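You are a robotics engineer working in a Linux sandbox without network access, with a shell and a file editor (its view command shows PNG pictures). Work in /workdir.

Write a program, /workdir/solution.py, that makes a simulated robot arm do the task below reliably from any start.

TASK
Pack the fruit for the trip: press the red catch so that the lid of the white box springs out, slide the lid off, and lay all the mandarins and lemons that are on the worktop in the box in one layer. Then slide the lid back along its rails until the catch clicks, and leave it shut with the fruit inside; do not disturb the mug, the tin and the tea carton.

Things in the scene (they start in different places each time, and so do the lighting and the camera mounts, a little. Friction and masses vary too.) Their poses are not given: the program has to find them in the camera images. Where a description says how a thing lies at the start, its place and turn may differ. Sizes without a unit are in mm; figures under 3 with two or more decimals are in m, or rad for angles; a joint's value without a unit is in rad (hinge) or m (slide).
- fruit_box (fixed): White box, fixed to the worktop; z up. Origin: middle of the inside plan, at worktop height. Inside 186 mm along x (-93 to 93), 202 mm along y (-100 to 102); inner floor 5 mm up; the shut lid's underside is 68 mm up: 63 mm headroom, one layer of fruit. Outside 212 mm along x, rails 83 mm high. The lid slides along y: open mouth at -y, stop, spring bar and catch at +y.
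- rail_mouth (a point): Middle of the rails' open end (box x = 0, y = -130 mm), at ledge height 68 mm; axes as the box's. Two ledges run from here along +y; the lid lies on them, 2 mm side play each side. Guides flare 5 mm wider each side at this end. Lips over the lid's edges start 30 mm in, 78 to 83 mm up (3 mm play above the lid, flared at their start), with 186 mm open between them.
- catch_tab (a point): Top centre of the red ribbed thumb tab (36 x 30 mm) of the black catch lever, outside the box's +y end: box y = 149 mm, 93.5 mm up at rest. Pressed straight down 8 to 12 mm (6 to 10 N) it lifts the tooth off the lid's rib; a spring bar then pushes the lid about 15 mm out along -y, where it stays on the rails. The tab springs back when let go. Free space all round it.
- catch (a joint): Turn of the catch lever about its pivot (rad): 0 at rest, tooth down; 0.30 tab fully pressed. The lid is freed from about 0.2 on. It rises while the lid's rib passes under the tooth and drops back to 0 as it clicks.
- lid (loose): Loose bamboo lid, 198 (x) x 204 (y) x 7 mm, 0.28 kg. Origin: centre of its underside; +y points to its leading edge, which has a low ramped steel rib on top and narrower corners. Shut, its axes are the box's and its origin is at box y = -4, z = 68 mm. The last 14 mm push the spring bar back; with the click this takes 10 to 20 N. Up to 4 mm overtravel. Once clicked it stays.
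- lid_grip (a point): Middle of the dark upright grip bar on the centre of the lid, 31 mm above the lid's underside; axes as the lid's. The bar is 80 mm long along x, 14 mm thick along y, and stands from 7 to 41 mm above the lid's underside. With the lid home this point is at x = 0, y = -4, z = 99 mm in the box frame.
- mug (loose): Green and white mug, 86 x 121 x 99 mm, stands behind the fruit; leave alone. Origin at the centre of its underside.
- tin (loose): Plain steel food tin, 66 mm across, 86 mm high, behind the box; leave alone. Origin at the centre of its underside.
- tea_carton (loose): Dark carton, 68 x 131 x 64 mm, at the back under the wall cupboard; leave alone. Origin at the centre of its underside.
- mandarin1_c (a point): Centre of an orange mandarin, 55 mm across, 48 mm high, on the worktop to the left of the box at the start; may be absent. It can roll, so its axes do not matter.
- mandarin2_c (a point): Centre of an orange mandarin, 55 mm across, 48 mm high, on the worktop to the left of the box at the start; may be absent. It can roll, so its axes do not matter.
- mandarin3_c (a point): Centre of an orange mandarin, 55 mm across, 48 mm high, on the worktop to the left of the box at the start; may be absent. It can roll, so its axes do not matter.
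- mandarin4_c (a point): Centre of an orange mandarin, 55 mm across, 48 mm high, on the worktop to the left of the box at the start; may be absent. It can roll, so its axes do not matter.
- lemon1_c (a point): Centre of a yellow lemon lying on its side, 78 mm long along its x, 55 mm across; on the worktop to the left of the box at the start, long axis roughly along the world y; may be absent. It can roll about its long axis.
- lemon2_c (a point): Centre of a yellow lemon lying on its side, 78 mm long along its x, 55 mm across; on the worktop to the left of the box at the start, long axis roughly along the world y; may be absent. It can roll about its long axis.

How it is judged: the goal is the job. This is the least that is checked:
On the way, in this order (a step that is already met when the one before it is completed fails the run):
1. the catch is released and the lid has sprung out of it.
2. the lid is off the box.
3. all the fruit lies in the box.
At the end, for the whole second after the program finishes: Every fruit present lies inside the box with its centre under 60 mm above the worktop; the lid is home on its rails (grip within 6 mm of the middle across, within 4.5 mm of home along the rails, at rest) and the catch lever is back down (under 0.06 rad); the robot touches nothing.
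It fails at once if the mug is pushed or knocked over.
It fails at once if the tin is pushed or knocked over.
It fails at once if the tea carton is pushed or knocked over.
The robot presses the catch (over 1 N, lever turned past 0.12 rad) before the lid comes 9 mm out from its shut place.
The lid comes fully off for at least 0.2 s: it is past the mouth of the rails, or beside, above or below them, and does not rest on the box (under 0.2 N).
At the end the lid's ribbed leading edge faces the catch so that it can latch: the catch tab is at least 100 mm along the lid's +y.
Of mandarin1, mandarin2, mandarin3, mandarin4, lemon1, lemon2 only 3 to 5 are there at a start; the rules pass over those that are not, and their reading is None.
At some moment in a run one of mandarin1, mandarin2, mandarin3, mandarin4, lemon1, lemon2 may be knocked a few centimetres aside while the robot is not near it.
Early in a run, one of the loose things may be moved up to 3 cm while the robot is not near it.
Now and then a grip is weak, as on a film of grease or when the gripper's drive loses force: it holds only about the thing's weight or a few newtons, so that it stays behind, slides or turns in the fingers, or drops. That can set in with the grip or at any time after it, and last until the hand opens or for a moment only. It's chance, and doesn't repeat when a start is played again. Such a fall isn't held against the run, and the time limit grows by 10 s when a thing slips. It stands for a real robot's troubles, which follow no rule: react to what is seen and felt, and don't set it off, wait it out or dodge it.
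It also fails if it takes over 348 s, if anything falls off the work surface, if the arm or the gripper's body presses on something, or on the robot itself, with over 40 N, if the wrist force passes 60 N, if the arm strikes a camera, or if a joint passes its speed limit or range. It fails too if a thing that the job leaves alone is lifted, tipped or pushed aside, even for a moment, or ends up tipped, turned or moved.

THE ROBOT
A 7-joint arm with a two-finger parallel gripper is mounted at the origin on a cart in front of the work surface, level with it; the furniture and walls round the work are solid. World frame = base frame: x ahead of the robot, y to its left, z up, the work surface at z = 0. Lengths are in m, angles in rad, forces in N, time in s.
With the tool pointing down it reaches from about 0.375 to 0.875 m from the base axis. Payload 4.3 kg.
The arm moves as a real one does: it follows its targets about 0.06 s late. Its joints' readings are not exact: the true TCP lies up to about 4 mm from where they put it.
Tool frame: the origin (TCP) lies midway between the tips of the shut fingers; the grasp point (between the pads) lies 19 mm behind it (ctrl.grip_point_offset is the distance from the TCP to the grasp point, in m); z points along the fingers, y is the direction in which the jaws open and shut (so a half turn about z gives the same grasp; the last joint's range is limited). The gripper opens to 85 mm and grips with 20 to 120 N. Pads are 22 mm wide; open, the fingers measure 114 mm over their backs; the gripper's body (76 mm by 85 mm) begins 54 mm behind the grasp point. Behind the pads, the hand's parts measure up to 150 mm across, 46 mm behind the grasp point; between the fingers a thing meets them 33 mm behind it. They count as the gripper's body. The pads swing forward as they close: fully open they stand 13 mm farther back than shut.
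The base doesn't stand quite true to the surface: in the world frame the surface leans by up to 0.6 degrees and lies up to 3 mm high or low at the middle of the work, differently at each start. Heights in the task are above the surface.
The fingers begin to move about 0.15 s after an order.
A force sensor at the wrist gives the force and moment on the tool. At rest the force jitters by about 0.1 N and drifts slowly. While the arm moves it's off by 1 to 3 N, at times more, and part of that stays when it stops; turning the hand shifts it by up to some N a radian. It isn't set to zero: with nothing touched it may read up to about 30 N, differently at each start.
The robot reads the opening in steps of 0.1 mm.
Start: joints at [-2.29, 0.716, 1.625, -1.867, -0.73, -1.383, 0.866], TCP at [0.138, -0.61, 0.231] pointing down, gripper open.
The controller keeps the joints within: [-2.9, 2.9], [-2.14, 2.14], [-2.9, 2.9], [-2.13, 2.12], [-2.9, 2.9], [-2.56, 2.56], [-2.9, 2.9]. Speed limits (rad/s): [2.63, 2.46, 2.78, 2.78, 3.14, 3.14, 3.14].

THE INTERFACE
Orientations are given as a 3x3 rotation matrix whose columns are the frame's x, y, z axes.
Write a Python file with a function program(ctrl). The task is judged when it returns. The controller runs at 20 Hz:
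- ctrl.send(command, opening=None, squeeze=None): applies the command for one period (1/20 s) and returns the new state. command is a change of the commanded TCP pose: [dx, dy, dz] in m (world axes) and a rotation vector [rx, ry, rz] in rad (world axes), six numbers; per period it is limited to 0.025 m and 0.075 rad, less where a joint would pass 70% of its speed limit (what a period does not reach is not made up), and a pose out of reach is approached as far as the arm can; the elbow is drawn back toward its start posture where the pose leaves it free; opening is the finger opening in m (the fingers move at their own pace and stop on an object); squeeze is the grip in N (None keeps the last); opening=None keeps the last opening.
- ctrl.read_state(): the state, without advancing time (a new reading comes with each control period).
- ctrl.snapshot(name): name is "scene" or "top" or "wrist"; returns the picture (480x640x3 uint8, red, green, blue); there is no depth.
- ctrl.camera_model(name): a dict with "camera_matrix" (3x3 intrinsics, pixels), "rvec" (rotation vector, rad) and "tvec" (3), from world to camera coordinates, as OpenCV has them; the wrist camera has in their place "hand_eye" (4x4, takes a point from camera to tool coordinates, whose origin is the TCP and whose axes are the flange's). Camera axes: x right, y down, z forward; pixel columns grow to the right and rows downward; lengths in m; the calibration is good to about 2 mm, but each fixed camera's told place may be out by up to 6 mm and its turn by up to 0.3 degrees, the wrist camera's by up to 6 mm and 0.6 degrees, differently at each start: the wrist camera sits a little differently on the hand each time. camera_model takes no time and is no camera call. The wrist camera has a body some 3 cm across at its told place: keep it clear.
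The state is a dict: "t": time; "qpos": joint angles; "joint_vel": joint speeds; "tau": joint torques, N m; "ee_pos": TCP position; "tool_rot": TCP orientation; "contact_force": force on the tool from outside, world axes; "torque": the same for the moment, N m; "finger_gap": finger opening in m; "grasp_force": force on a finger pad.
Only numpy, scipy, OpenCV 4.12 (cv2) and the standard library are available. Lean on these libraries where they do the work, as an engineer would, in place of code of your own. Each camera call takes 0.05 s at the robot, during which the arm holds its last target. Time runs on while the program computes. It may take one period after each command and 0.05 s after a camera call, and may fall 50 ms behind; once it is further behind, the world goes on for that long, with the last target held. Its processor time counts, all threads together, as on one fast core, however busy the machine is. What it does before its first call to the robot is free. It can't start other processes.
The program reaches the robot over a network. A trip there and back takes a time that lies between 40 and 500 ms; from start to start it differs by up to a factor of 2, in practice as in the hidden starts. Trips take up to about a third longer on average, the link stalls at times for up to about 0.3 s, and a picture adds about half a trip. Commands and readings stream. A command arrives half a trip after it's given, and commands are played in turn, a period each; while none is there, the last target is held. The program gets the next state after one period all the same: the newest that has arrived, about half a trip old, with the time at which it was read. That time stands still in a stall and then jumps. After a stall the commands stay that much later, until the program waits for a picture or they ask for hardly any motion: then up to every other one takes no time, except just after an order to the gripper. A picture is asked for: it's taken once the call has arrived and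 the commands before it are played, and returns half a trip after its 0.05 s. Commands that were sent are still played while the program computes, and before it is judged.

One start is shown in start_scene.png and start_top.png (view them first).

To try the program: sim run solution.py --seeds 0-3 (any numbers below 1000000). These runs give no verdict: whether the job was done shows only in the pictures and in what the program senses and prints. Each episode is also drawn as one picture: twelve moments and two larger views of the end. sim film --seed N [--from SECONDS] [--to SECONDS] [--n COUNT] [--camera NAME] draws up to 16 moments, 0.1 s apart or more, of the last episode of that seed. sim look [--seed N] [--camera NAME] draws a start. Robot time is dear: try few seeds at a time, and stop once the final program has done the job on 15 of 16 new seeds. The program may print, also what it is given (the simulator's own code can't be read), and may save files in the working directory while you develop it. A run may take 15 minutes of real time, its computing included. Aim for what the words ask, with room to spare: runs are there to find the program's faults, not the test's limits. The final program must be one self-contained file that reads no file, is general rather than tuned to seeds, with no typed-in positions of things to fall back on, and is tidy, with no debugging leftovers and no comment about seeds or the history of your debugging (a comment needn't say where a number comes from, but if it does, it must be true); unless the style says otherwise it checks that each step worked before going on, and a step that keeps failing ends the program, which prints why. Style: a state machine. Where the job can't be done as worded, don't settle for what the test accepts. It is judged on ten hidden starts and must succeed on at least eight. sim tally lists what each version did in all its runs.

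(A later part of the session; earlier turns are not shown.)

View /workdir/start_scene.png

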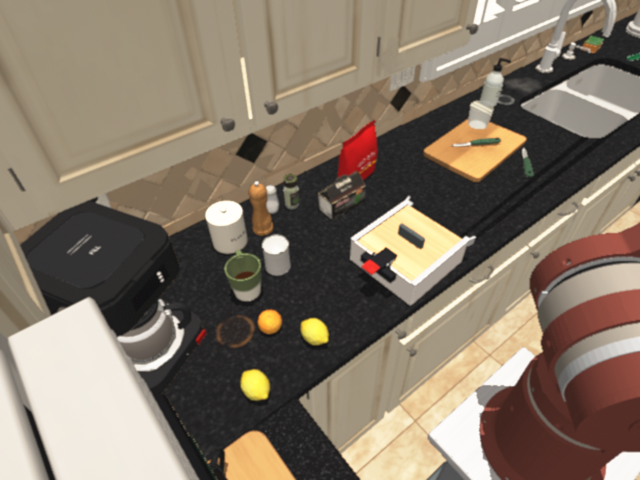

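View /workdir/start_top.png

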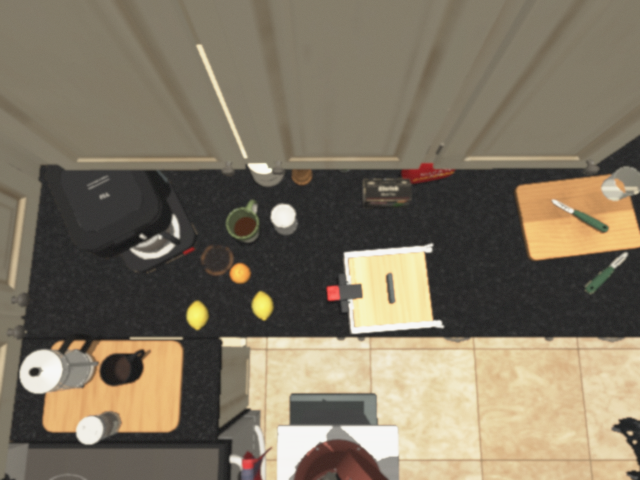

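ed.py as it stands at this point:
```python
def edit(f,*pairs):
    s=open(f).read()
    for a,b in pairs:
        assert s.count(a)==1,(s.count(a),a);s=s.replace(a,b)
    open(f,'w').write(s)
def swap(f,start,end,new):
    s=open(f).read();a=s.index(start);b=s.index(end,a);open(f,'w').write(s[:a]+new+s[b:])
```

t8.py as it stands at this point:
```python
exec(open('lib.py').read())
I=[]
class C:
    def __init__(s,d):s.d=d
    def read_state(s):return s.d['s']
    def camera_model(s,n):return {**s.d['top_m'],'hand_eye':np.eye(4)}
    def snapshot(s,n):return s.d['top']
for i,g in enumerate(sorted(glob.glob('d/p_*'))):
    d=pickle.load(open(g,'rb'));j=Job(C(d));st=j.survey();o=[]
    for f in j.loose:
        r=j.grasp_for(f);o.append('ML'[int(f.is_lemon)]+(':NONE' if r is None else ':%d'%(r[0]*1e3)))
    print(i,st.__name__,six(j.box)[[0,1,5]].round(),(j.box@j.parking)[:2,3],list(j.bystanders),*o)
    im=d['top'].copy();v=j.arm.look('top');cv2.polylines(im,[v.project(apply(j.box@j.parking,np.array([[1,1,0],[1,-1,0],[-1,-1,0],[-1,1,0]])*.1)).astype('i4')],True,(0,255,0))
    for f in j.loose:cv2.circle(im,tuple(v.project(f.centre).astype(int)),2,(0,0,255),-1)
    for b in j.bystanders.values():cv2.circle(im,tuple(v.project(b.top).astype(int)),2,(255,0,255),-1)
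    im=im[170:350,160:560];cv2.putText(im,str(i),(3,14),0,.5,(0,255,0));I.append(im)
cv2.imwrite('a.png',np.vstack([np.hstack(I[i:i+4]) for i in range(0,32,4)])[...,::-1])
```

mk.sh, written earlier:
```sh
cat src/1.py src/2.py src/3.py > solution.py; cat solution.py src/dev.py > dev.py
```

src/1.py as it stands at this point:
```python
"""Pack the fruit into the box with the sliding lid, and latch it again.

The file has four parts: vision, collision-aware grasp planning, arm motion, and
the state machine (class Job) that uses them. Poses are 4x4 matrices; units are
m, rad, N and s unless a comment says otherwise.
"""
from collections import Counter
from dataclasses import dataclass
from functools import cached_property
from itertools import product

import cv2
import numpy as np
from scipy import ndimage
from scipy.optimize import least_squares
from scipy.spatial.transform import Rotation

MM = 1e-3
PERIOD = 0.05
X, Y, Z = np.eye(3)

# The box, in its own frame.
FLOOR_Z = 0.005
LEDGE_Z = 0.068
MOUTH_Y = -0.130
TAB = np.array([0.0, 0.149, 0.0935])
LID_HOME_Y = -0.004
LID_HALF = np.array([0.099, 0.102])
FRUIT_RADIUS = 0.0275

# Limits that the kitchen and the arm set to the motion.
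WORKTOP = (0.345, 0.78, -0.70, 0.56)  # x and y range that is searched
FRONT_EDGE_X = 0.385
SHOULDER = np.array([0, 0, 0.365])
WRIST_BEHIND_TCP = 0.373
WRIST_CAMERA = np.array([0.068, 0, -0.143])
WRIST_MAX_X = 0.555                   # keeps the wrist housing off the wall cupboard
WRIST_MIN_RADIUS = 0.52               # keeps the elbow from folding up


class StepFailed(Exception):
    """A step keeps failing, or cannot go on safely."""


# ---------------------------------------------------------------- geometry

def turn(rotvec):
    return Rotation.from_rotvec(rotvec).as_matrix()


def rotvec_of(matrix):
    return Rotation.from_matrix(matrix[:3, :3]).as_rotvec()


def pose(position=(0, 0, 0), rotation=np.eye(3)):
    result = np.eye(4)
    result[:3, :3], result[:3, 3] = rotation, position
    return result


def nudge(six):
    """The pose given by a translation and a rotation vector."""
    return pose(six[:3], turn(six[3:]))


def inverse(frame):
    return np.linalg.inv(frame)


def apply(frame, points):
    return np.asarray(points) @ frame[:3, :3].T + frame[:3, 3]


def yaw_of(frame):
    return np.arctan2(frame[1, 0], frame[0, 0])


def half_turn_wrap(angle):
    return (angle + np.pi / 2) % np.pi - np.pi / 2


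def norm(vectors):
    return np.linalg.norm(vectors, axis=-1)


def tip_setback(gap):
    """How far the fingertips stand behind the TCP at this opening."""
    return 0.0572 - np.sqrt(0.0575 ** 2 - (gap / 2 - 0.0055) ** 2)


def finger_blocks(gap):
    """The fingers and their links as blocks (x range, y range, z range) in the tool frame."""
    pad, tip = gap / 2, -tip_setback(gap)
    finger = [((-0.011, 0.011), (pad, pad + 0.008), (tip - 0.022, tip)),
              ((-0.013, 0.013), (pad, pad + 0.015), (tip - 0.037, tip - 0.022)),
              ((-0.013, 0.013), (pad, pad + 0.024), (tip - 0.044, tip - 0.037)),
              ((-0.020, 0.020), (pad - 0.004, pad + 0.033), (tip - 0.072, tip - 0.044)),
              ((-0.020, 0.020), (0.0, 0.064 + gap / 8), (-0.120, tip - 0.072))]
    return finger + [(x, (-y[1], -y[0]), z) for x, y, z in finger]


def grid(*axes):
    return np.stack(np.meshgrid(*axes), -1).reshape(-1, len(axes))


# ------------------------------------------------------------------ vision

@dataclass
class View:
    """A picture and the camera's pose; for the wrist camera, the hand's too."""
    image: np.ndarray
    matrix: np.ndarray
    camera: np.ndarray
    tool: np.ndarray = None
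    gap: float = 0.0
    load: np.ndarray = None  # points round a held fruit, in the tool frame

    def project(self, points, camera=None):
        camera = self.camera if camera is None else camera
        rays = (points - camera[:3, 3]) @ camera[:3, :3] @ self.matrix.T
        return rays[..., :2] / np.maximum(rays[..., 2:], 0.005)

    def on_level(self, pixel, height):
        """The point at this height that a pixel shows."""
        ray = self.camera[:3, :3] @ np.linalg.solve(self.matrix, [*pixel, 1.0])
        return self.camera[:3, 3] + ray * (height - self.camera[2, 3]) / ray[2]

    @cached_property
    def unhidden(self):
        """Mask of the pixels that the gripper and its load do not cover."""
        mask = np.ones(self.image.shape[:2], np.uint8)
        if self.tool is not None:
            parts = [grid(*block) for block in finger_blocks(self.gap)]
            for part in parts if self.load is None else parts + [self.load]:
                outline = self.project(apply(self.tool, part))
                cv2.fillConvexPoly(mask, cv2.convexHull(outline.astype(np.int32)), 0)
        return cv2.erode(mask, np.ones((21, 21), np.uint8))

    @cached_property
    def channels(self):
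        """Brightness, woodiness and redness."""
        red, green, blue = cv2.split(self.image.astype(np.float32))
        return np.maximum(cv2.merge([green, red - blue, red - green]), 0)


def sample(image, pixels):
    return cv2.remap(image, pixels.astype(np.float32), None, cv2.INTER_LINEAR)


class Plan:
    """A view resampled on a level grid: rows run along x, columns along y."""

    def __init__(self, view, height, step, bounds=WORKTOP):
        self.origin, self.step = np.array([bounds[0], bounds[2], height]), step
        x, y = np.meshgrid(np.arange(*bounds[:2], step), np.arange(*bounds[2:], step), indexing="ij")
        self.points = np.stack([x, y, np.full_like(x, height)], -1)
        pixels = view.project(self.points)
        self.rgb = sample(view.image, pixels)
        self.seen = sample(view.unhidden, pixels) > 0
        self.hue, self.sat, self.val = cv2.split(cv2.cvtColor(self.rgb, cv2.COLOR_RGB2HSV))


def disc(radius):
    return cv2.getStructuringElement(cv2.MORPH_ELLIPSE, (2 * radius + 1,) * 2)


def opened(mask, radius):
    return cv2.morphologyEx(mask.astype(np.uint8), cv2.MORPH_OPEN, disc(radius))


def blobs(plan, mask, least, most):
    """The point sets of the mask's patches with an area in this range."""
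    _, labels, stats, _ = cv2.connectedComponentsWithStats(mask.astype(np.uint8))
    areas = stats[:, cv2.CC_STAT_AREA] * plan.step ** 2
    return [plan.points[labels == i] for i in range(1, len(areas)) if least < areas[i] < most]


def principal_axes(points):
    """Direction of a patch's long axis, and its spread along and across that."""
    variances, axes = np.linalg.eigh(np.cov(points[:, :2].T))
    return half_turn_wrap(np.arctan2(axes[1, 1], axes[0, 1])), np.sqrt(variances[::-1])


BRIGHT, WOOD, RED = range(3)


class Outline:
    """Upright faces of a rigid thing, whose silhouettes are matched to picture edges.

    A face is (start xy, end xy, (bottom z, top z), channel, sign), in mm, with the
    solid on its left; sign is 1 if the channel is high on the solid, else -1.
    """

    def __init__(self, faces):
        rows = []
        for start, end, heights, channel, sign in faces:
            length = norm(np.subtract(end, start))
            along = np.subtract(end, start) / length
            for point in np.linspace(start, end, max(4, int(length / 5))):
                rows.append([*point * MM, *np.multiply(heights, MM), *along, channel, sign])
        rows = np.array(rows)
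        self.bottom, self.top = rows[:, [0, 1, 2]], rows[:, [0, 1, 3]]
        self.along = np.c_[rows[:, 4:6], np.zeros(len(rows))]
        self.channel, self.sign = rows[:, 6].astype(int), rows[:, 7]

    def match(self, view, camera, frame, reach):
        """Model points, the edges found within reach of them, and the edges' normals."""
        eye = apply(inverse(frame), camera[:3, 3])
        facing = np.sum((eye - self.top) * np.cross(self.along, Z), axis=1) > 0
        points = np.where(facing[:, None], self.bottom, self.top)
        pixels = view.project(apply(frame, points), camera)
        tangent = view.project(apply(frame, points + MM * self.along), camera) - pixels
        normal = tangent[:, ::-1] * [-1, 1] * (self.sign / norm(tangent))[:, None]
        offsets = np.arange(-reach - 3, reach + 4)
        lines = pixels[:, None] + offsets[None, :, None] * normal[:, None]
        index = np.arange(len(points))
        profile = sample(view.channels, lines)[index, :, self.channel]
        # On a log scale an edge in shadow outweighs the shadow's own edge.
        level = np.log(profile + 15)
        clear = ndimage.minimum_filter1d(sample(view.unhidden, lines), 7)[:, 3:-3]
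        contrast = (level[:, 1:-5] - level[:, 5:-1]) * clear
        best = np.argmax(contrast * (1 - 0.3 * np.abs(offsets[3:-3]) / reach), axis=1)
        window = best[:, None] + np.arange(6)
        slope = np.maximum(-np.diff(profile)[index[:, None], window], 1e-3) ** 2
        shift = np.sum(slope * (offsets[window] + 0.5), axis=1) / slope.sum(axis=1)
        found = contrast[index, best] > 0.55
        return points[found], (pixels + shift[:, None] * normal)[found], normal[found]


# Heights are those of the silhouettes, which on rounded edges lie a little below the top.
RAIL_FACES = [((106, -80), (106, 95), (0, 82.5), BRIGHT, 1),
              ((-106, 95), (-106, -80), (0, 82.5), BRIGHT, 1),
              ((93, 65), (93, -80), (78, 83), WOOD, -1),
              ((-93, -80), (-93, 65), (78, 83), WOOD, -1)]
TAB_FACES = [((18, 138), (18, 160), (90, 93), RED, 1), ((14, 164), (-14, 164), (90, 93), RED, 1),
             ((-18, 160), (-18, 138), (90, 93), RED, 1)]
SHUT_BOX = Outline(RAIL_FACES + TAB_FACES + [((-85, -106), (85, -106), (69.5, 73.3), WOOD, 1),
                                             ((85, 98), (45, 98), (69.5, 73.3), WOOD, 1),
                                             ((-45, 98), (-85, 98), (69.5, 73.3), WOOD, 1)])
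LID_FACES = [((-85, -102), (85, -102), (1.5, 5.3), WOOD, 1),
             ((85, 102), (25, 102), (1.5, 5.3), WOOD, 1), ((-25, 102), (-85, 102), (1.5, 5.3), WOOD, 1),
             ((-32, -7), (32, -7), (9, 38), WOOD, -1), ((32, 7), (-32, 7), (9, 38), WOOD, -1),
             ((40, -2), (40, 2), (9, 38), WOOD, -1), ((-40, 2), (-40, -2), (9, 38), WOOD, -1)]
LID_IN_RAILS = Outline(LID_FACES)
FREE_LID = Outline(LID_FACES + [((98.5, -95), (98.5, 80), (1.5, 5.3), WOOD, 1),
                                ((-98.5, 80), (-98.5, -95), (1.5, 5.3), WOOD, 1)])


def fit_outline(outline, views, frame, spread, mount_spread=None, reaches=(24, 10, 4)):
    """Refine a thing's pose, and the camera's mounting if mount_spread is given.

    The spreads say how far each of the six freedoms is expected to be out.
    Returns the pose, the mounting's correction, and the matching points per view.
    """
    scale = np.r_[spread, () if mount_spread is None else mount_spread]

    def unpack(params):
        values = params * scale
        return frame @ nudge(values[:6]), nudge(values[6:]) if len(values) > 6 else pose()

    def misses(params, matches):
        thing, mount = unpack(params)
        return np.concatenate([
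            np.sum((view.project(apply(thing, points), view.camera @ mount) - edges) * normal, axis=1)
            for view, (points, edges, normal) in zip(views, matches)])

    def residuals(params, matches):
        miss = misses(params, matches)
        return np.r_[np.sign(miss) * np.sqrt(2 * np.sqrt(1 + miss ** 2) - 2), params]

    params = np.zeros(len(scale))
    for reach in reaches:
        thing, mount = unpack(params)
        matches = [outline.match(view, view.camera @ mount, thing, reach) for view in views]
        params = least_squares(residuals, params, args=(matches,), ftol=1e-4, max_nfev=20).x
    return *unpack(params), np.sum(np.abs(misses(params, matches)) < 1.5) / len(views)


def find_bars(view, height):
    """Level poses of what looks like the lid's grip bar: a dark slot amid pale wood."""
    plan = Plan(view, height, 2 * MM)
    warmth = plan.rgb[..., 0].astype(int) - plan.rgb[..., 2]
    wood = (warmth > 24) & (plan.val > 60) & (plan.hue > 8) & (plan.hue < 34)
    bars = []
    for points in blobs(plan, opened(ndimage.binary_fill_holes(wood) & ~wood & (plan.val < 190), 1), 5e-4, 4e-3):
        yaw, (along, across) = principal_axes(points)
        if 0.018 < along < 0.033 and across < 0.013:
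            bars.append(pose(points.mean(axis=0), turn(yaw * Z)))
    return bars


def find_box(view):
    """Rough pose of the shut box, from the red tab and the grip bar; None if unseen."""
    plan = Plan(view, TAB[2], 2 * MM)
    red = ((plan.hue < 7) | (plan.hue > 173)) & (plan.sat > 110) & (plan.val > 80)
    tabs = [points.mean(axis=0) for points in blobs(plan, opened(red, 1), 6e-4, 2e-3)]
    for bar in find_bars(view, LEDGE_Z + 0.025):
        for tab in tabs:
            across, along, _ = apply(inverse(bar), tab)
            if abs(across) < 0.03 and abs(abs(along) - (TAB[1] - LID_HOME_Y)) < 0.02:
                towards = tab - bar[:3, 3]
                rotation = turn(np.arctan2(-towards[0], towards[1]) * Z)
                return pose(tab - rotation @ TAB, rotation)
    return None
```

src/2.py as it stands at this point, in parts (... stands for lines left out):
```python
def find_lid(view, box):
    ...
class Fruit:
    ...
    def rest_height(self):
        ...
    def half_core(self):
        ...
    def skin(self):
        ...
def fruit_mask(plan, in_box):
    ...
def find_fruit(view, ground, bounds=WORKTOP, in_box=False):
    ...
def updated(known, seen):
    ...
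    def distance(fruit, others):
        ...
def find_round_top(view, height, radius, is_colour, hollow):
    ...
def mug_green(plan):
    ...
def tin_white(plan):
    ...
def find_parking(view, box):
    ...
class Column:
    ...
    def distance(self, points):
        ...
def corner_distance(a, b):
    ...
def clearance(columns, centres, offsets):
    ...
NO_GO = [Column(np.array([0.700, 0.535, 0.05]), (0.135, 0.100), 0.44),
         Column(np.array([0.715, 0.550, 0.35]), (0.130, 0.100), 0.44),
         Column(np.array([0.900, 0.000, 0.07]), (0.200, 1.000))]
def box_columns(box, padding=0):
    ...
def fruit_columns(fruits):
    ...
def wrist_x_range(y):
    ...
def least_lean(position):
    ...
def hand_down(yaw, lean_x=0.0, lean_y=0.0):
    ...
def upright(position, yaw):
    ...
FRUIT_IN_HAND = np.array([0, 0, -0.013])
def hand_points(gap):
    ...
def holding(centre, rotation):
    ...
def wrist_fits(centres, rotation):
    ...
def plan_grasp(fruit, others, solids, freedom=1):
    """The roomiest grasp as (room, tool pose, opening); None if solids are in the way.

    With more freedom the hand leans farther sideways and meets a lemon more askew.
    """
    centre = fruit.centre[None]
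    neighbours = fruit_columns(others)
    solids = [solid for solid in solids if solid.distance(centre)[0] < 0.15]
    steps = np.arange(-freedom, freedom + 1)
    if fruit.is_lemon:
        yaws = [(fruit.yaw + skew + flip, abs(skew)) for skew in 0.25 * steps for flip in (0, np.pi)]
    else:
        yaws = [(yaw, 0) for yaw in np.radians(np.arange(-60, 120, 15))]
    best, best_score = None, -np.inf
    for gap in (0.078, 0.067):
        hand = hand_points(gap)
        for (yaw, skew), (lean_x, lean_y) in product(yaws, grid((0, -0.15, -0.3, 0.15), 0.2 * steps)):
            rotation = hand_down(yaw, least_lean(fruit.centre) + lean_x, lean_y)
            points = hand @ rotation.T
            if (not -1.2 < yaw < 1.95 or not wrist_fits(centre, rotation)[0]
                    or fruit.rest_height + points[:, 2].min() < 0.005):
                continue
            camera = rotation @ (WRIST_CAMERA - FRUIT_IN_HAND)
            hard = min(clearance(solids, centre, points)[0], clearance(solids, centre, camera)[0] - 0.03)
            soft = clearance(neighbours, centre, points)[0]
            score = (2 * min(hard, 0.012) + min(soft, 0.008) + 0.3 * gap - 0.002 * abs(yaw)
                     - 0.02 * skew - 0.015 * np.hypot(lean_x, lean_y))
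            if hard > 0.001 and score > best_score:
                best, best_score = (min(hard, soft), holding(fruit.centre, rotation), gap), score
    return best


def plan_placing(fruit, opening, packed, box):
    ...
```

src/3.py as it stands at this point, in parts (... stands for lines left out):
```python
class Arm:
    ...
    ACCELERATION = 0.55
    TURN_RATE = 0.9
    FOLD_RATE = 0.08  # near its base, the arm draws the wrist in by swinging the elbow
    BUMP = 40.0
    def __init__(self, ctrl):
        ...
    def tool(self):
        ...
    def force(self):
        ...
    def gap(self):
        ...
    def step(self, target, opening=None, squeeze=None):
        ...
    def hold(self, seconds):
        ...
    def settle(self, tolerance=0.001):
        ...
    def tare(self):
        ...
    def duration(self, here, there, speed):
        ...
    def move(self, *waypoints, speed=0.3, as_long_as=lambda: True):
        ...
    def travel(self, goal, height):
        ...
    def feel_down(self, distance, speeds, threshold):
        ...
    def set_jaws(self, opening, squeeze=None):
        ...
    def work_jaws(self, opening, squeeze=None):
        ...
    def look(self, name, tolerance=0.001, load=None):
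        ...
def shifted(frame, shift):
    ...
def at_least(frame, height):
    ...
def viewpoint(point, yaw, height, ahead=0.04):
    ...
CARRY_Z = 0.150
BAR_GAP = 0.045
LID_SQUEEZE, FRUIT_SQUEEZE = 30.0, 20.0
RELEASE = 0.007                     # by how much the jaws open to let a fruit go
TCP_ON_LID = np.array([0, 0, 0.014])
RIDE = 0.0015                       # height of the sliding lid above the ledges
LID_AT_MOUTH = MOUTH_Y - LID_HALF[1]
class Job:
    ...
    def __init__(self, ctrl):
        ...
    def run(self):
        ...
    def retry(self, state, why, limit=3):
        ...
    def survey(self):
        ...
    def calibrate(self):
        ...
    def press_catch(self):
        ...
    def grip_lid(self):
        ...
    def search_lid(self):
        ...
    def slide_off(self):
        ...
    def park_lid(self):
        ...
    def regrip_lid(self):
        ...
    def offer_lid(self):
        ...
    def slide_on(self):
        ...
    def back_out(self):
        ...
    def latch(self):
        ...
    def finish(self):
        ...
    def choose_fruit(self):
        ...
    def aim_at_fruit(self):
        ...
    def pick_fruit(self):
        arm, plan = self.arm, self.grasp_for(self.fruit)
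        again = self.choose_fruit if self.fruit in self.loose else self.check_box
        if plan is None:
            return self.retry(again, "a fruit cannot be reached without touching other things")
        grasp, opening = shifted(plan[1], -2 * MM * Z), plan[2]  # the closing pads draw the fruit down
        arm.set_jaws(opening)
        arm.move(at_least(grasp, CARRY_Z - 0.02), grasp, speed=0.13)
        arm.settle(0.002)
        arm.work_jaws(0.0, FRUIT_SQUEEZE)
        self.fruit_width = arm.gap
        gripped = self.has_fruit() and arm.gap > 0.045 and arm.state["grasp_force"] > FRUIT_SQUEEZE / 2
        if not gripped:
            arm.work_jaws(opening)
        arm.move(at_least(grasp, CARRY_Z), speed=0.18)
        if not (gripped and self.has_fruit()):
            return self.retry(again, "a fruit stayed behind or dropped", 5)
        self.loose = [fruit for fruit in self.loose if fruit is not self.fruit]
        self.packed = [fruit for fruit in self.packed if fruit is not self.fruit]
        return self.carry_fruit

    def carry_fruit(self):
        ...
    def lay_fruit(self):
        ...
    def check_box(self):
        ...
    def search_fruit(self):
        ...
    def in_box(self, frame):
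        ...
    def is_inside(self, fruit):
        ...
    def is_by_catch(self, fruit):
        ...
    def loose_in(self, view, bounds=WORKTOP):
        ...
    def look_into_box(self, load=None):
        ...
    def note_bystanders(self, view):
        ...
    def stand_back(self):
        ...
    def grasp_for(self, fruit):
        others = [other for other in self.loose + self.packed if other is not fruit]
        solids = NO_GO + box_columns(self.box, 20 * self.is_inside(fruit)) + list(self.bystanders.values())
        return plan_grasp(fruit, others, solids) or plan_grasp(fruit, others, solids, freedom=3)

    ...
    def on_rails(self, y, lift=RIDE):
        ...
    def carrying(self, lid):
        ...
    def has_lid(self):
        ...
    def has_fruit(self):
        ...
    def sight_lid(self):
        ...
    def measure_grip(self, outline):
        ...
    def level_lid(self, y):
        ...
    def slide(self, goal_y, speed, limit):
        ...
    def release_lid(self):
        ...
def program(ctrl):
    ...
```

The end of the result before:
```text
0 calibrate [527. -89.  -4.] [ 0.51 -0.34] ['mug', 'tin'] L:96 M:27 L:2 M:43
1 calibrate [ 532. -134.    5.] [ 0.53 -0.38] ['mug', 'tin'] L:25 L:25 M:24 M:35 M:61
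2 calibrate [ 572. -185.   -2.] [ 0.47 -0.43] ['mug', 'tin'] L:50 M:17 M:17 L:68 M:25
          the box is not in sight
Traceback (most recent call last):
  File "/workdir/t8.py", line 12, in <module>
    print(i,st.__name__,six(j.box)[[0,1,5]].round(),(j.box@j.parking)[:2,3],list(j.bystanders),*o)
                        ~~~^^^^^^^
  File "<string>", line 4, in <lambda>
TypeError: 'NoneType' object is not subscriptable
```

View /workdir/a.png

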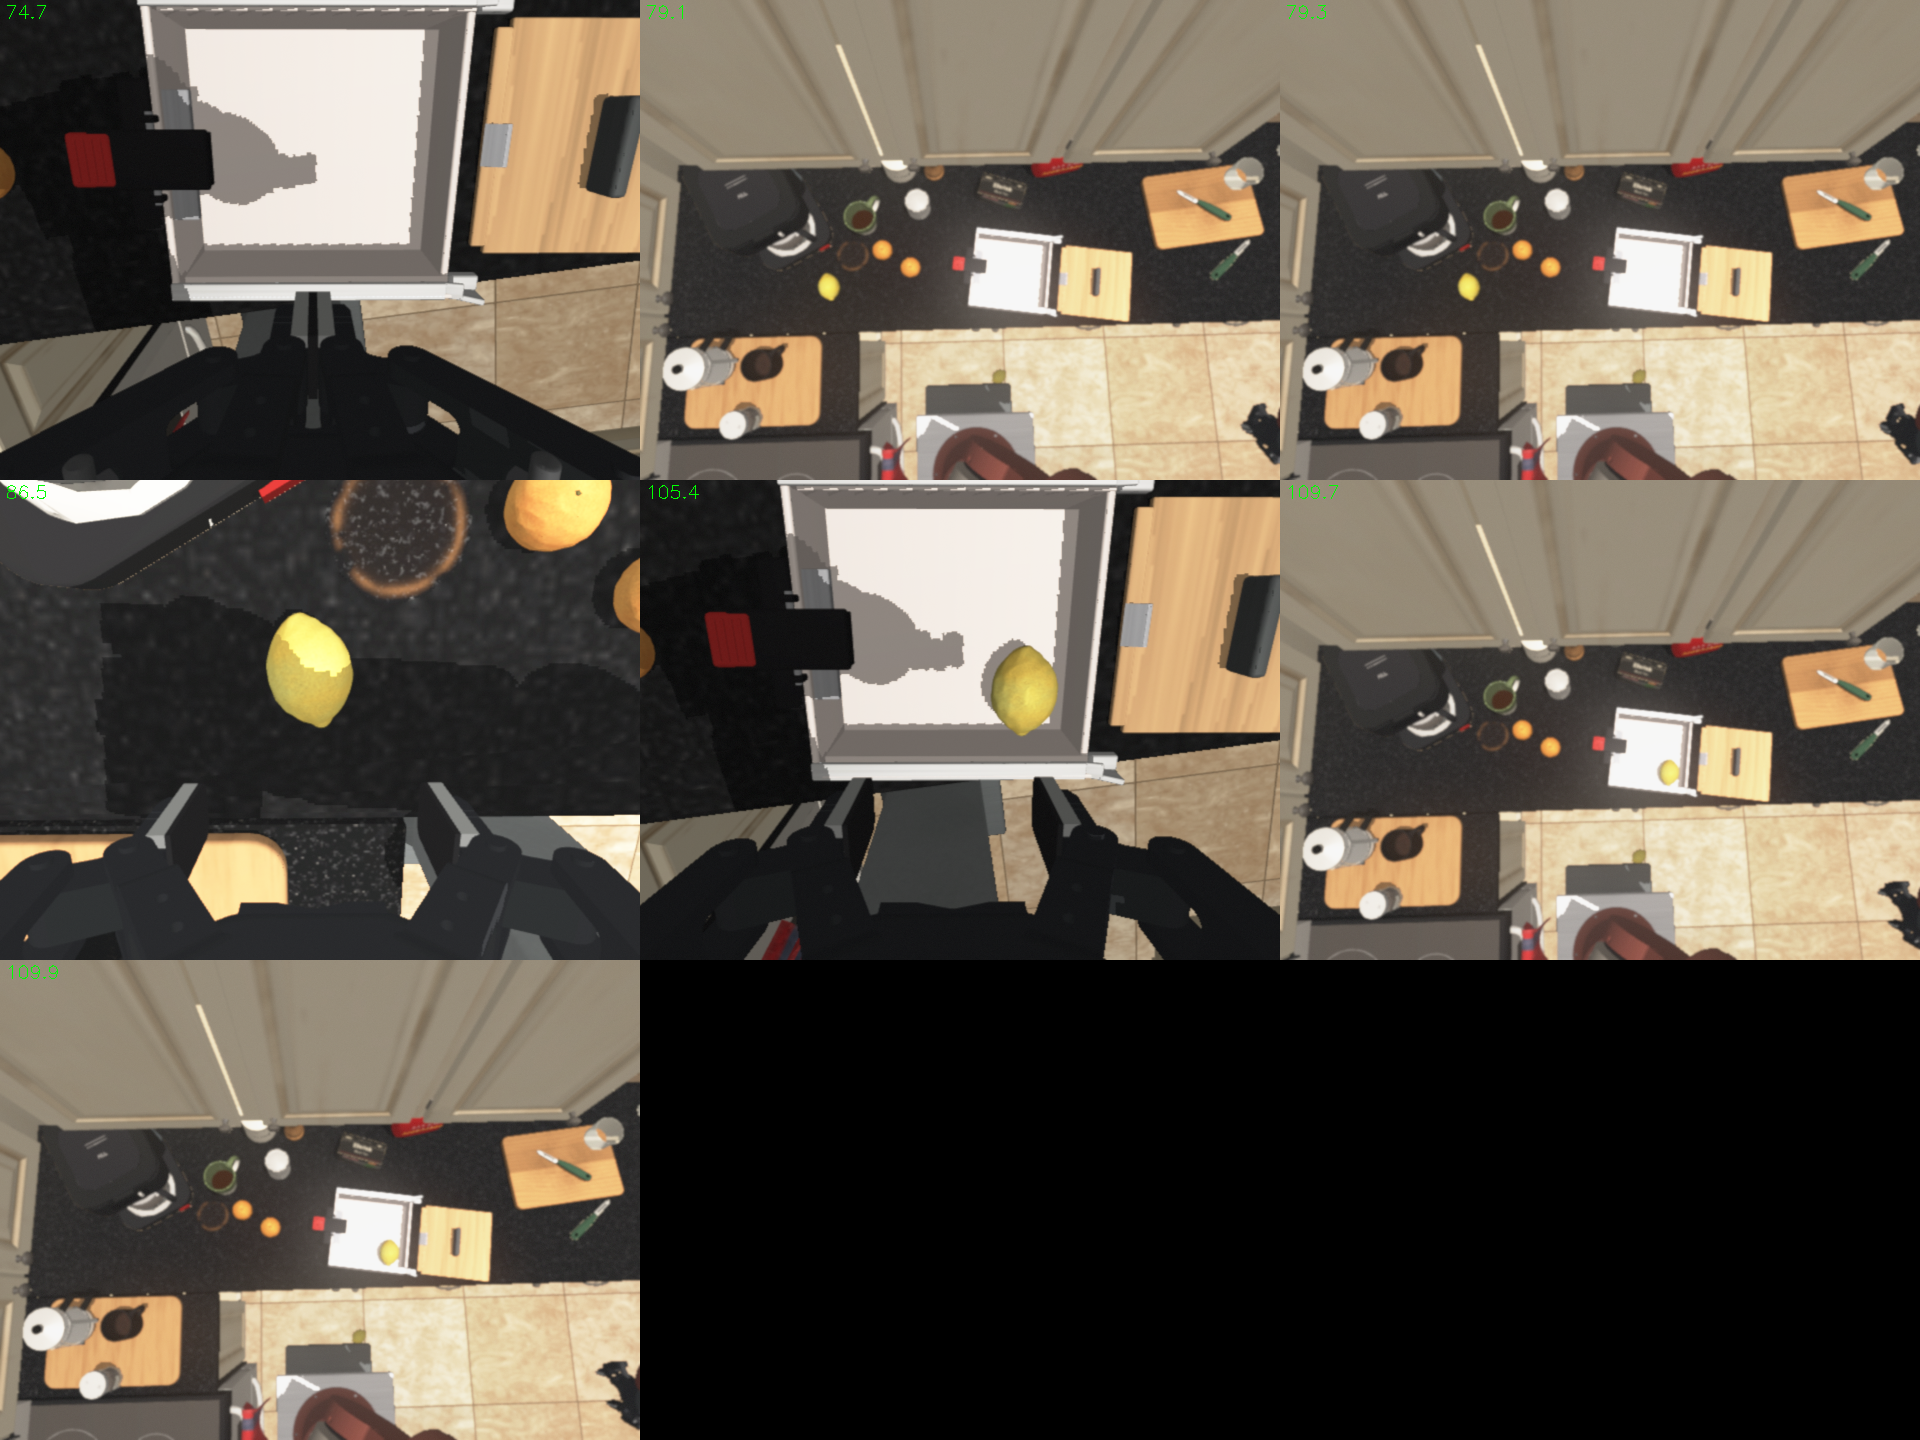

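```bash
cd /workdir; cat > t9.py <<'E'
exec(open('lib.py').read())
I=[]
for i,g in enumerate(sorted(glob.glob('d/p_*'))):
    d=pickle.load(open(g,'rb'));m=d['top_m'];v=View(d['top'],m['camera_matrix'],inverse(pose(m['tvec'],turn(m['rvec']))))
    if find_box(v) is None:
        p=Plan(v,.09,.001,(.38,.75,-.35,.15));w=p.rgb[...,0].astype(int)-p.rgb[...,2];print(i,g,len(find_bars(v,.093)),np.percentile(w[p.val>200],[5,25,50,75,95]))
        I.append(np.vstack([p.rgb,np.dstack([((w>24)&(p.val>60)&(p.hue>8)&(p.hue<34)).astype('u1')*255]*3)]))
cv2.imwrite('a.png',np.hstack(I)[...,::-1])
E
python3 t9.py
```

View /workdir/a.png

```text
3 d/p_263898.pkl 0 [ 0. 51. 61. 66. 78.]
13 d/p_526304.pkl 0 [ 1. 39. 50. 56. 73.]
27 d/p_803329.pkl 1 [ 4. 43. 55. 70. 93.]
```

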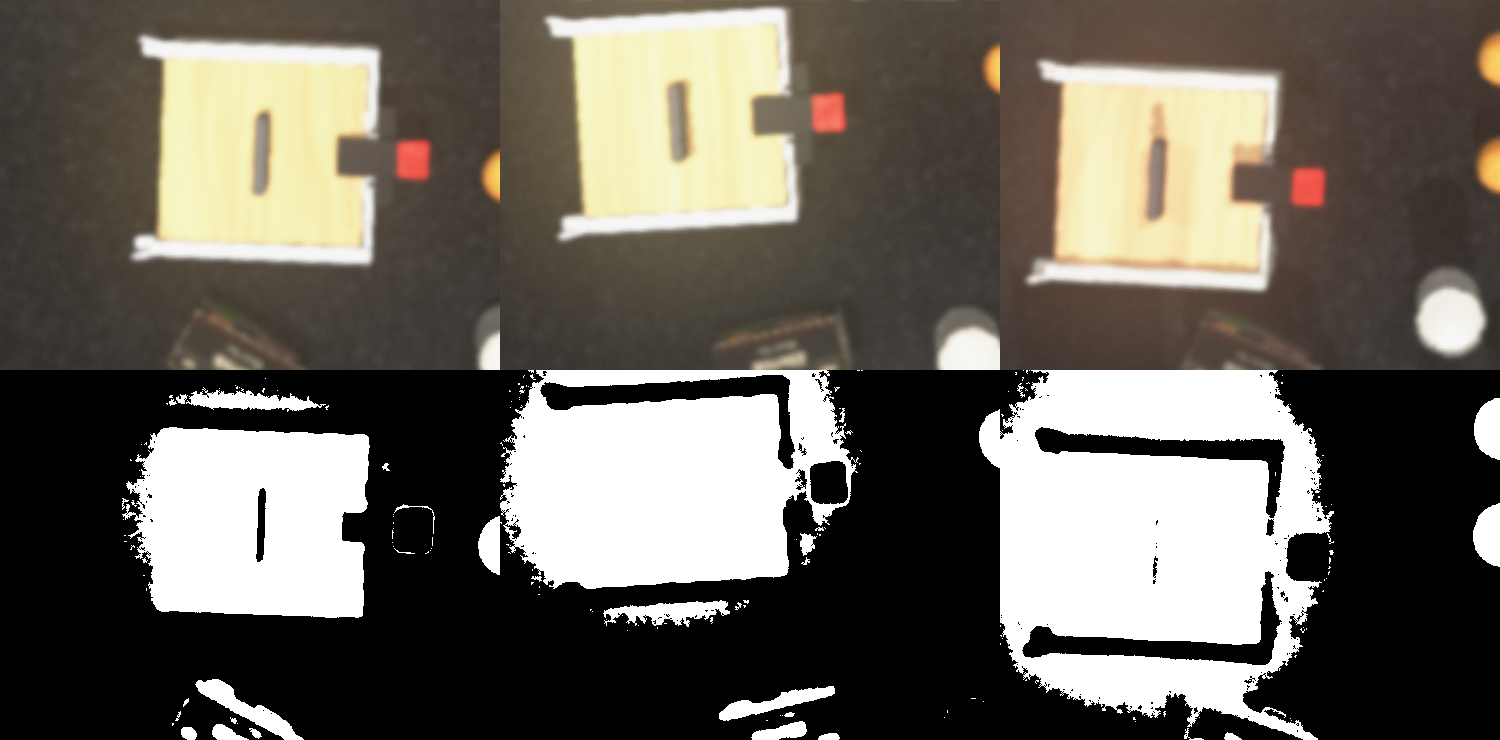

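```bash
cd /workdir; python3 - <<'E'
from ed import *
swap('src/1.py','    wood = (warmth > 24)','    return bars','''    bars = []
    for darkest in (60, 170):  # the first takes in shadowed wood, the second leaves out lens glare
        wood = (warmth > 24) & (plan.val > darkest) & (plan.hue > 8) & (plan.hue < 34)
        slots = ndimage.binary_fill_holes(wood) & ~wood & (plan.val < 190)
        for points in blobs(plan, opened(slots, 1), 5e-4, 4e-3):
            centre, (yaw, (along, across)) = points.mean(axis=0), principal_axes(points)
            if 0.018 < along < 0.033 and across < 0.013 and all(norm(centre - bar[:3, 3]) > 0.02 for bar in bars):
                bars.append(pose(centre, turn(yaw * Z)))
''')
E
sh mk.sh; python3 t8.py; ls -tr d/p_* | tail -24 | nl -v 20 | grep -E '263898|526304|803329'
```

View /workdir/a.png

```text
0 calibrate [527. -89.  -4.] [ 0.51 -0.34] ['mug', 'tin'] L:96 M:27 L:2 M:43
1 calibrate [ 532. -134.    5.] [ 0.53 -0.38] ['mug', 'tin'] L:25 L:25 M:24 M:35 M:61
2 calibrate [ 572. -185.   -2.] [ 0.47 -0.43] ['mug', 'tin'] L:50 M:17 M:17 L:68 M:25
3 calibrate [531. -86.  -3.] [ 0.52 -0.33] ['mug', 'tin'] L:46 M:15 M:17 M:12
4 calibrate [ 532. -132.    3.] [ 0.54 -0.38] ['mug', 'tin'] L:11 M:17 M:14 M:16
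5 calibrate [ 569. -121.   -6.] [ 0.53 -0.37] ['mug', 'tin'] L:17 L:12 M:13 M:9
6 calibrate [516. -70. -10.] [ 0.47 -0.31] ['mug', 'tin'] L:26 M:75 M:13
7 calibrate [ 586. -107.   -9.] [ 0.54 -0.35] ['mug', 'tin'] L:39 L:18 M:18 M:21
8 calibrate [ 554. -129.   -5.] [ 0.53 -0.38] ['mug', 'tin'] M:21 M:27 M:68
9 calibrate [ 502. -126.    3.] [ 0.51 -0.37] ['mug', 'tin'] M:21 M:15 M:14
10 calibrate [ 503. -178.    2.] [ 0.47 -0.43] ['mug', 'tin'] M:23 M:30 M:23
11 calibrate [ 525. -131.    7.] [ 0.54 -0.38] ['mug', 'tin'] L:24 L:18 M:9 M:19 M:14
12 calibrate [565. -52.  10.] [ 0.54 -0.31] ['mug', 'tin'] L:32 L:17 M:16 M:23
13 calibrate [ 501. -170.    3.] [ 0.51 -0.42] ['mug', 'tin'] L:17 M:9 M:9 M:14
14 calibrate [ 556. -170.    2.] [ 0.53 -0.42] ['mug', 'tin'] M:63 M:20 M:20
15 calibrate [ 512. -159.   -6.] [ 0.49 -0.41] ['mug', 'tin'] L:36 L:15 M:30 M:79
16 calibrate [ 558. -129.   11.] [ 0.54 -0.39] ['mug', 'tin'] L:35 M:87 M:34
17 calibrate [ 572. -151.    8.] [ 0.54 -0.41] ['mug', 'tin'] M:16 M:69 M:21
18 calibrate [584. -79.   5.] [ 0.54 -0.33] ['mug', 'tin'] L:24 L:37 M:13 M:20 M:20
19 calibrate [ 585. -155.  -11.] [ 0.53 -0.4 ] ['mug', 'tin'] L:27 M:23 M:11 M:24 M:41
20 calibrate [ 541. -152.    2.] [ 0.53 -0.4 ] ['mug', 'tin'] L:45 M:23 M:42
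21 calibrate [509. -89.  -5.] [ 0.49 -0.34] ['mug', 'tin'] L:11 L:21 M:8 M:29 M:29
22 calibrate [ 554. -146.   -9.] [ 0.51 -0.39] ['mug', 'tin'] L:9 M:10 M:20 M:20 M:20
23 calibrate [520. -59.  -5.] [ 0.5  -0.31] ['mug', 'tin'] L:15 M:21 M:14
24 calibrate [ 511. -124.    3.] [ 0.52 -0.37] ['mug', 'tin'] L:29 M:16 M:16 M:22
25 calibrate [ 542. -140.   -9.] [ 0.5  -0.39] ['mug', 'tin'] L:30 L:14 M:24 M:19 M:19
26 calibrate [ 571. -120.   11.] [ 0.53 -0.38] ['mug', 'tin'] L:17 M:13 M:16 M:49
27 calibrate [ 558. -190.   -3.] [ 0.47 -0.43] ['mug', 'tin'] L:42 M:36 M:34
28 calibrate [510. -87. -10.] [ 0.48 -0.33] ['mug', 'tin'] L:46 L:19 M:16 M:16 M:42
29 calibrate [ 558. -154.   -1.] [ 0.54 -0.4 ] ['mug', 'tin'] L:33 M:12 M:24 M:25
30 calibrate [ 515. -126.   -4.] [ 0.5  -0.37] ['mug', 'tin'] L:56 M:33 M:16 M:17
31 calibrate [561. -98.   5.] [ 0.53 -0.35] ['mug', 'tin'] L:27 M:17 M:15 M:17 M:17
    26	d/p_803329.pkl
    34	d/p_526304.pkl
    36	d/p_263898.pkl
```

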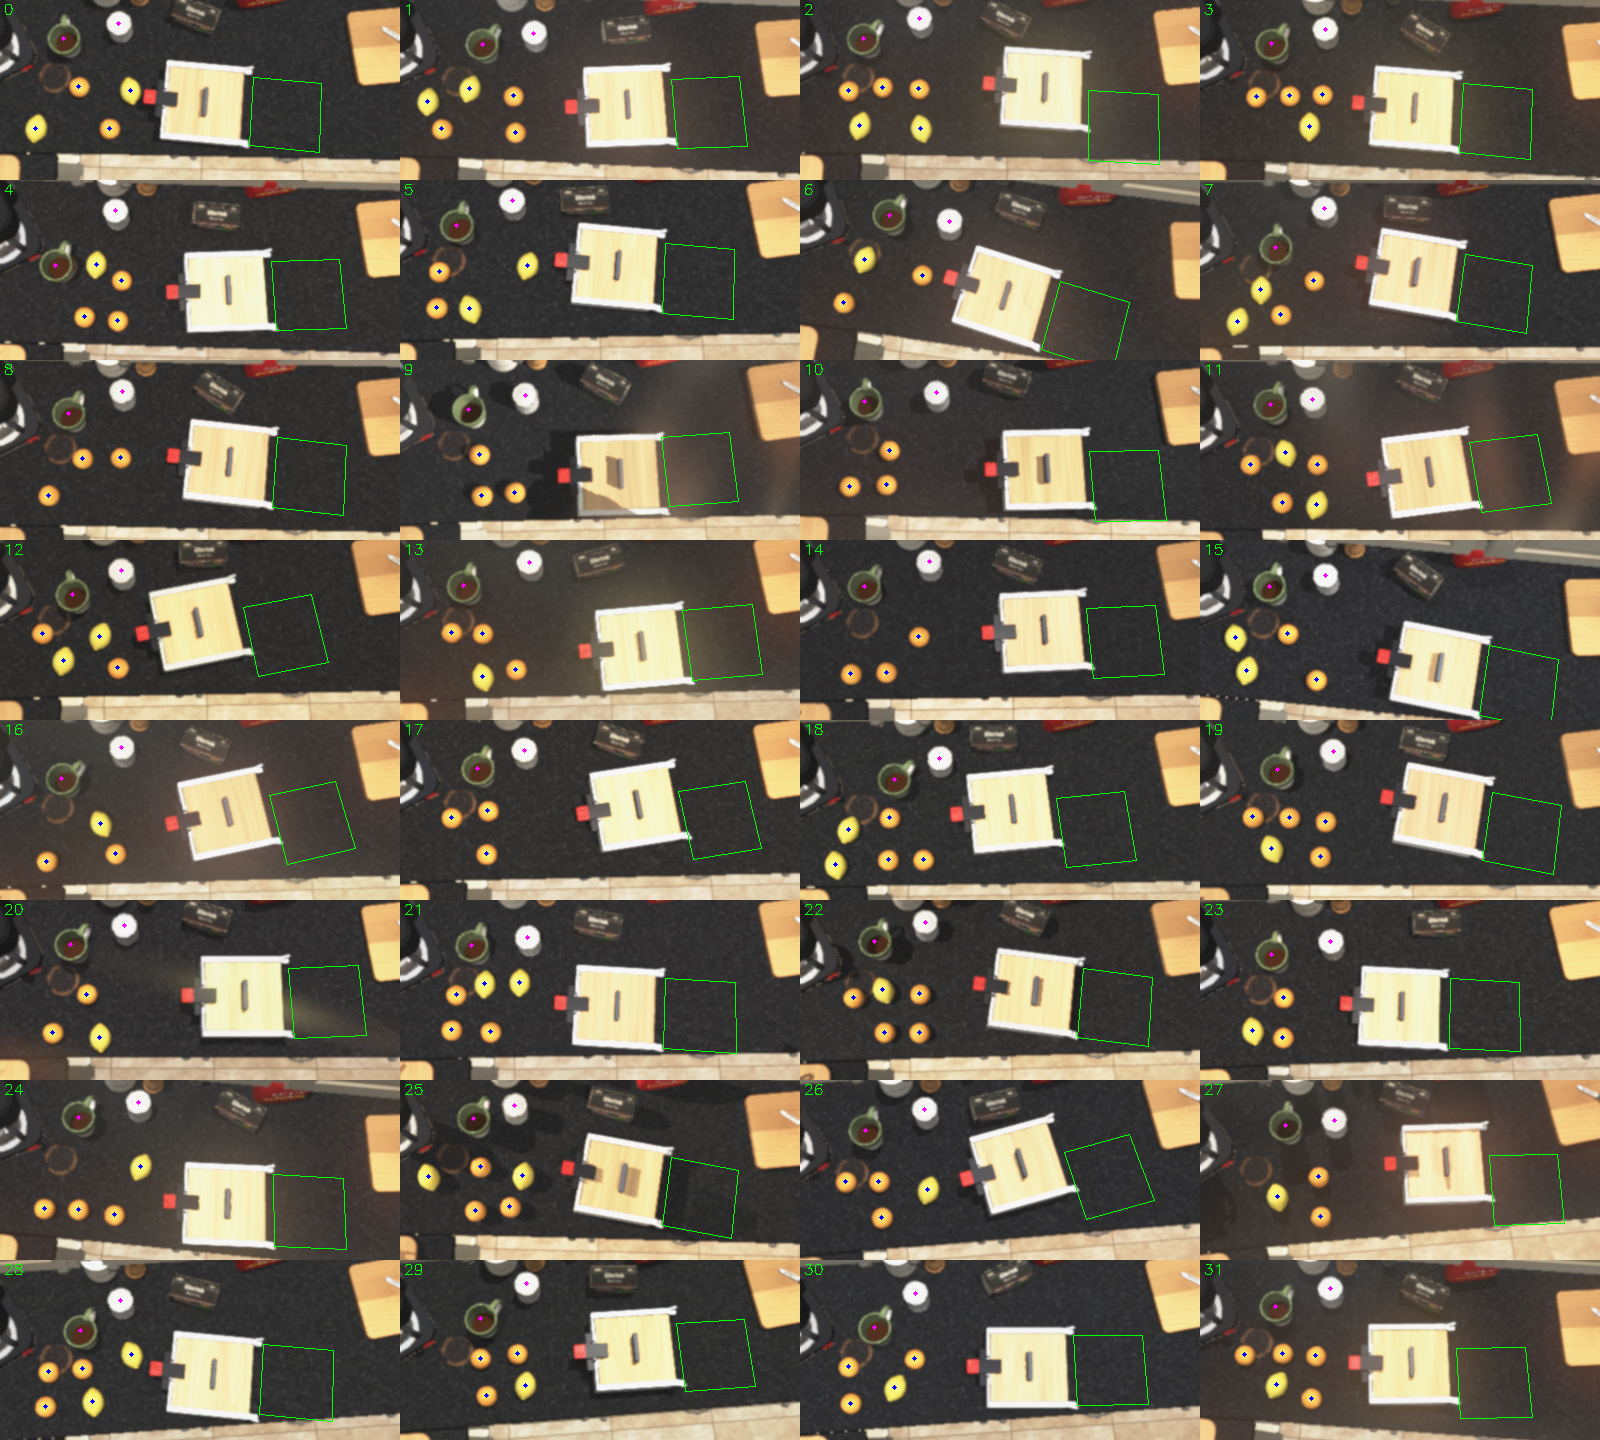

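```bash
cd /workdir; python3 - <<'E'
from ed import *
edit('src/2.py',("    centre = fruit.centre[None]\n","    sink = 0.002  # the closing pads draw the fruit down by this much\n    centre = fruit.centre[None] - sink * Z\n"),
("fruit.rest_height + points[:, 2].min() < 0.005","fruit.rest_height - sink + points[:, 2].min() < 0.004"),("holding(fruit.centre, rotation), gap","holding(centre[0], rotation), gap"))
edit('src/3.py',("grasp, opening = shifted(plan[1], -2 * MM * Z), plan[2]  # the closing pads draw the fruit down","_, grasp, opening = plan"),
("        return plan_grasp(fruit, others, solids) or plan_grasp(fruit, others, solids, freedom=3)","        plan = plan_grasp(fruit, others, solids)\n        return plan if plan and plan[0] > 0.006 else plan_grasp(fruit, others, solids, freedom=3)"))
E
sh mk.sh; S=""; for i in 1 5 10 14; do f=$(ls d/p_* | LC_ALL=C sort | sed -n ${i}p); n=$(ls -tr d/p_* | tail -24 | nl -v 20 | grep $f | awk '{print $1}'); echo $f $n; S="$S,$n"; done; time sim run dev.py --seeds ${S:1} > o.txt; grep -v -E '^ *(fruit|fit \[ +-?[0-9]{1,2}\.)' o.txt | grep -v -E 's  (choose|aim|pick|carry|check|lay)'
```

```text
d/p_118697.pkl 27
d/p_293715.pkl 20
d/p_350126.pkl 21
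d/p_526304.pkl 34
seed 27: ran (175.63 s, 1.78 s of it while the program computed)
  peaks (forces smoothed over 0.04 s; joint_speed as a share of its limit): {'wrist_N': 25.36, 'joint_speed': 0.42}
  printed:
    key 118697
       0.0 s  survey
       0.2 s  calibrate
         fit [527.79 -88.73  -1.33   0.17  -0.47  -3.87] [-2.15 -0.53  1.6  -0.26 -0.53 -0.13] 145
      11.1 s  press_catch
         feel (0.024, (0.007, 0.007), 1.8) 9.9 [-2.32  1.2   3.08]
         feel (0.0095, (0.01, 0.002), 14) None [-2.73  0.76  4.02]
      19.7 s  grip_lid
      26.7 s  slide_off
      35.5 s  park_lid
         feel (0.012, (0.0018, 0.0018), 1.8) 4.5 [-0.82  3.96 16.28]
         place [ 50.  -50.   35.5] 0.01 [-0.09  0.26] gap 53.2 room 972
         feel (0.013, (0.004, 0.004), 2.5) None [ 0.22 -0.06 -0.26]
         place [-50.  -50.   35.5] -0.01 [0.13 0.25] gap 53.5 room 25
         feel (0.013, (0.004, 0.004), 2.5) None [ 0.22  0.63 -0.32]
         place [55. 45. 32.] -0.42 [-0.23 -0.24] gap 49.8 room 6
         feel (0.013, (0.004, 0.004), 2.5) None [-0.04 -0.35  0.  ]
         place [-30.  35.  32.] 0.79 [ 0.09 -0.26] gap 51.8 room 20
         feel (0.013, (0.004, 0.004), 2.5) None [0.36 0.16 0.22]
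     141.4 s  grip_lid
     150.8 s  offer_lid
     155.2 s  slide_on
     163.2 s  latch
         fit [-1.59 -4.49 68.02 -0.04 -0.01  0.13]  88
         fit [-1.59 -4.49 67.99 -0.04 -0.02  0.13]  89
         fit [-1.59 -4.5  68.02 -0.01 -0.01  0.13]  88
         fit [-1.58 -4.5  68.02 -0.02 -0.01  0.13]  88
         fit [-1.58 -4.49 68.02 -0.04 -0.01  0.13]  88
     174.1 s  finish
    Done: 4 of 4 are in the box and the lid is latched.
seed 20: ran (150.56 s, 1.43 s of it while the program computed)
  peaks (forces smoothed over 0.04 s; joint_speed as a share of its limit): {'wrist_N': 26.18, 'joint_speed': 0.42}
  printed:
    key 350126
       0.0 s  survey
       0.2 s  calibrate
         fit [ 500.67 -121.12   -0.38   -0.27   -0.07    0.81] [ 1.34 -0.75  4.86  0.18 -0.2  -0.2 ] 149
      14.2 s  press_catch
         feel (0.024, (0.007, 0.007), 1.8) 11.3 [-0.87  1.77  3.22]
         feel (0.0095, (0.01, 0.002), 14) None [-3.62  1.21  3.67]
      23.6 s  grip_lid
      32.1 s  slide_off
      40.9 s  park_lid
         feel (0.012, (0.0018, 0.0018), 1.8) 2.9 [-0.73 -0.02  3.29]
         place [ 60. -50.  32.] 0.01 [-0.11  0.26] gap 50.9 room 972
         feel (0.013, (0.004, 0.004), 2.5) 12.0 [-0.37  1.17 12.03]
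         place [-60. -45.  32.] -0.03 [0.21 0.26] gap 51.1 room 67
         feel (0.013, (0.004, 0.004), 2.5) None [0.1  0.09 2.07]
         place [55. 40. 32.] -0.42 [-0.21 -0.26] gap 51.8 room 8
         feel (0.013, (0.004, 0.004), 2.5) 13.2 [ 0.33 -0.01  3.64]
     119.9 s  grip_lid
     127.9 s  offer_lid
     131.9 s  slide_on
     139.9 s  latch
         fit [-2.37 -4.75 67.47  0.01 -0.17  0.07]  88
         fit [-21.91  -7.95  25.55  -7.01   0.33   0.1 ]  29
         fit [-2.38 -4.76 67.47  0.04 -0.17  0.07]  88
         fit [-2.38 -4.75 67.47  0.02 -0.17  0.07]  88
         fit [-2.37 -4.75 67.47  0.01 -0.17  0.07]  88
     149.0 s  finish
    Done: 3 of 3 are in the box and the lid is latched.
seed 21: ran (178.59 s, 1.55 s of it while the program computed)
  peaks (forces smoothed over 0.04 s; joint_speed as a share of its limit): {'wrist_N': 26.43, 'joint_speed': 0.42}
  printed:
    key 341114
       0.0 s  survey
       0.2 s  calibrate
         fit [ 583.44 -114.73    2.22   -0.43    0.16   -9.4 ] [ 0.63  1.29  4.22 -0.05 -0.44 -0.14] 159
      12.1 s  press_catch
         feel (0.024, (0.007, 0.007), 1.8) 10.6 [-0.43  0.4   3.13]
         feel (0.0095, (0.01, 0.002), 14) None [-0.37  3.87  3.44]
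      22.2 s  grip_lid
      30.7 s  slide_off
      39.6 s  park_lid
         feel (0.012, (0.0018, 0.0018), 1.8) 4.4 [-3.51  1.54 14.18]
         place [-50.  -50.   35.5] -0.0 [0.04 0.25] gap 53.2 room 972
         feel (0.013, (0.004, 0.004), 2.5) None [-0.25  0.05  0.14]
         place [ 45.  -50.   35.5] 0.03 [-0.17  0.29] gap 53.2 room 21
         feel (0.013, (0.004, 0.004), 2.5) None [-0.1   0.16  0.21]
         place [-60.  45.  32.] -0.0 [-0.04 -0.25] gap 49.6 room 10
         feel (0.013, (0.004, 0.004), 2.5) None [-0.01 -0.16 -0.06]
         place [50. 25. 32.] -0.41 [-0.22  0.04] gap 51.5 room 7
         feel (0.013, (0.004, 0.004), 2.5) None [-0.05  0.22 -0.12]
     145.3 s  grip_lid
     153.7 s  offer_lid
     157.9 s  slide_on
     166.0 s  latch
         fit [-1.32 -4.18 67.7  -0.06  0.06  0.21]  88
         fit [-2.2  -4.74 65.25 -0.92  1.39 -0.32]  67
         fit [-1.32 -4.19 67.69 -0.03  0.05  0.21]  88
         fit [-1.32 -4.18 67.71 -0.04  0.06  0.21]  88
         fit [-1.32 -4.18 67.7  -0.06  0.06  0.21]  88
     177.0 s  finish
    Done: 4 of 4 are in the box and the lid is latched.
seed 34: ran (200.53 s, 2.34 s of it while the program computed)
  peaks (forces smoothed over 0.04 s; joint_speed as a share of its limit): {'wrist_N': 25.56, 'joint_speed': 0.58}
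  printed:
    key 526304
       0.0 s  survey
       0.2 s  calibrate
         fit [ 508.04 -166.78   -3.74   -0.07   -0.24    3.75] [ 3.24 -2.74  2.6   0.18 -0.34 -0.2 ] 140
      14.9 s  press_catch
         feel (0.024, (0.007, 0.007), 1.8) 11.0 [-1.28  1.65  3.31]
         feel (0.0095, (0.01, 0.002), 14) None [-3.99  0.34  3.87]
      23.6 s  grip_lid
      30.5 s  slide_off
      39.3 s  park_lid
         feel (0.012, (0.0018, 0.0018), 1.8) 5.0 [-2.1   1.29 10.6 ]
         place [ 60. -50.  32.] 0.01 [-0.13  0.25] gap 53.1 room 972
         feel (0.013, (0.004, 0.004), 2.5) None [ 0.41 -0.05 -0.08]
              a fruit stayed behind or dropped
         place [-50.  -50.   35.5] -0.01 [0.09 0.26] gap 53.2 room 48
         feel (0.013, (0.004, 0.004), 2.5) None [ 0.22 -0.34 -0.26]
         place [55. 40. 32.] -0.42 [-0.2  -0.27] gap 51.3 room 9
         feel (0.013, (0.004, 0.004), 2.5) None [-0.01 -0.11  0.03]
              a fruit stayed behind or dropped
         place [-45.  40.  32.] 0.4 [ 0.13 -0.25] gap 49.3 room 4
         feel (0.013, (0.004, 0.004), 2.5) None [-0.61 -0.14 -0.18]
     167.3 s  grip_lid
     175.5 s  offer_lid
     180.2 s  slide_on
     188.8 s  latch
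         fit [-2.48 -3.89 67.76 -0.03  0.04  0.11]  90
         fit [-23.59  -6.73  14.69  -7.4    0.02   0.24]  28
         fit [-2.49 -3.9  67.76  0.    0.05  0.11]  90
         fit [-2.49 -3.9  67.76 -0.01  0.05  0.11]  90
         fit [-2.48 -3.89 67.76 -0.03  0.04  0.11]  90
     199.0 s  finish
    Done: 4 of 4 are in the box and the lid is latched.
seed 20 drawn, picture: /workdir/pics/film_52_20.png
seed 21 drawn, picture: /workdir/pics/film_52_21.png
seed 27 drawn, picture: /workdir/pics/film_52_27.png
seed 34 drawn, picture: /workdir/pics/film_52_34.png
4 run

real	9m20.218s
user	0m0.058s
sys	0m0.023s
```

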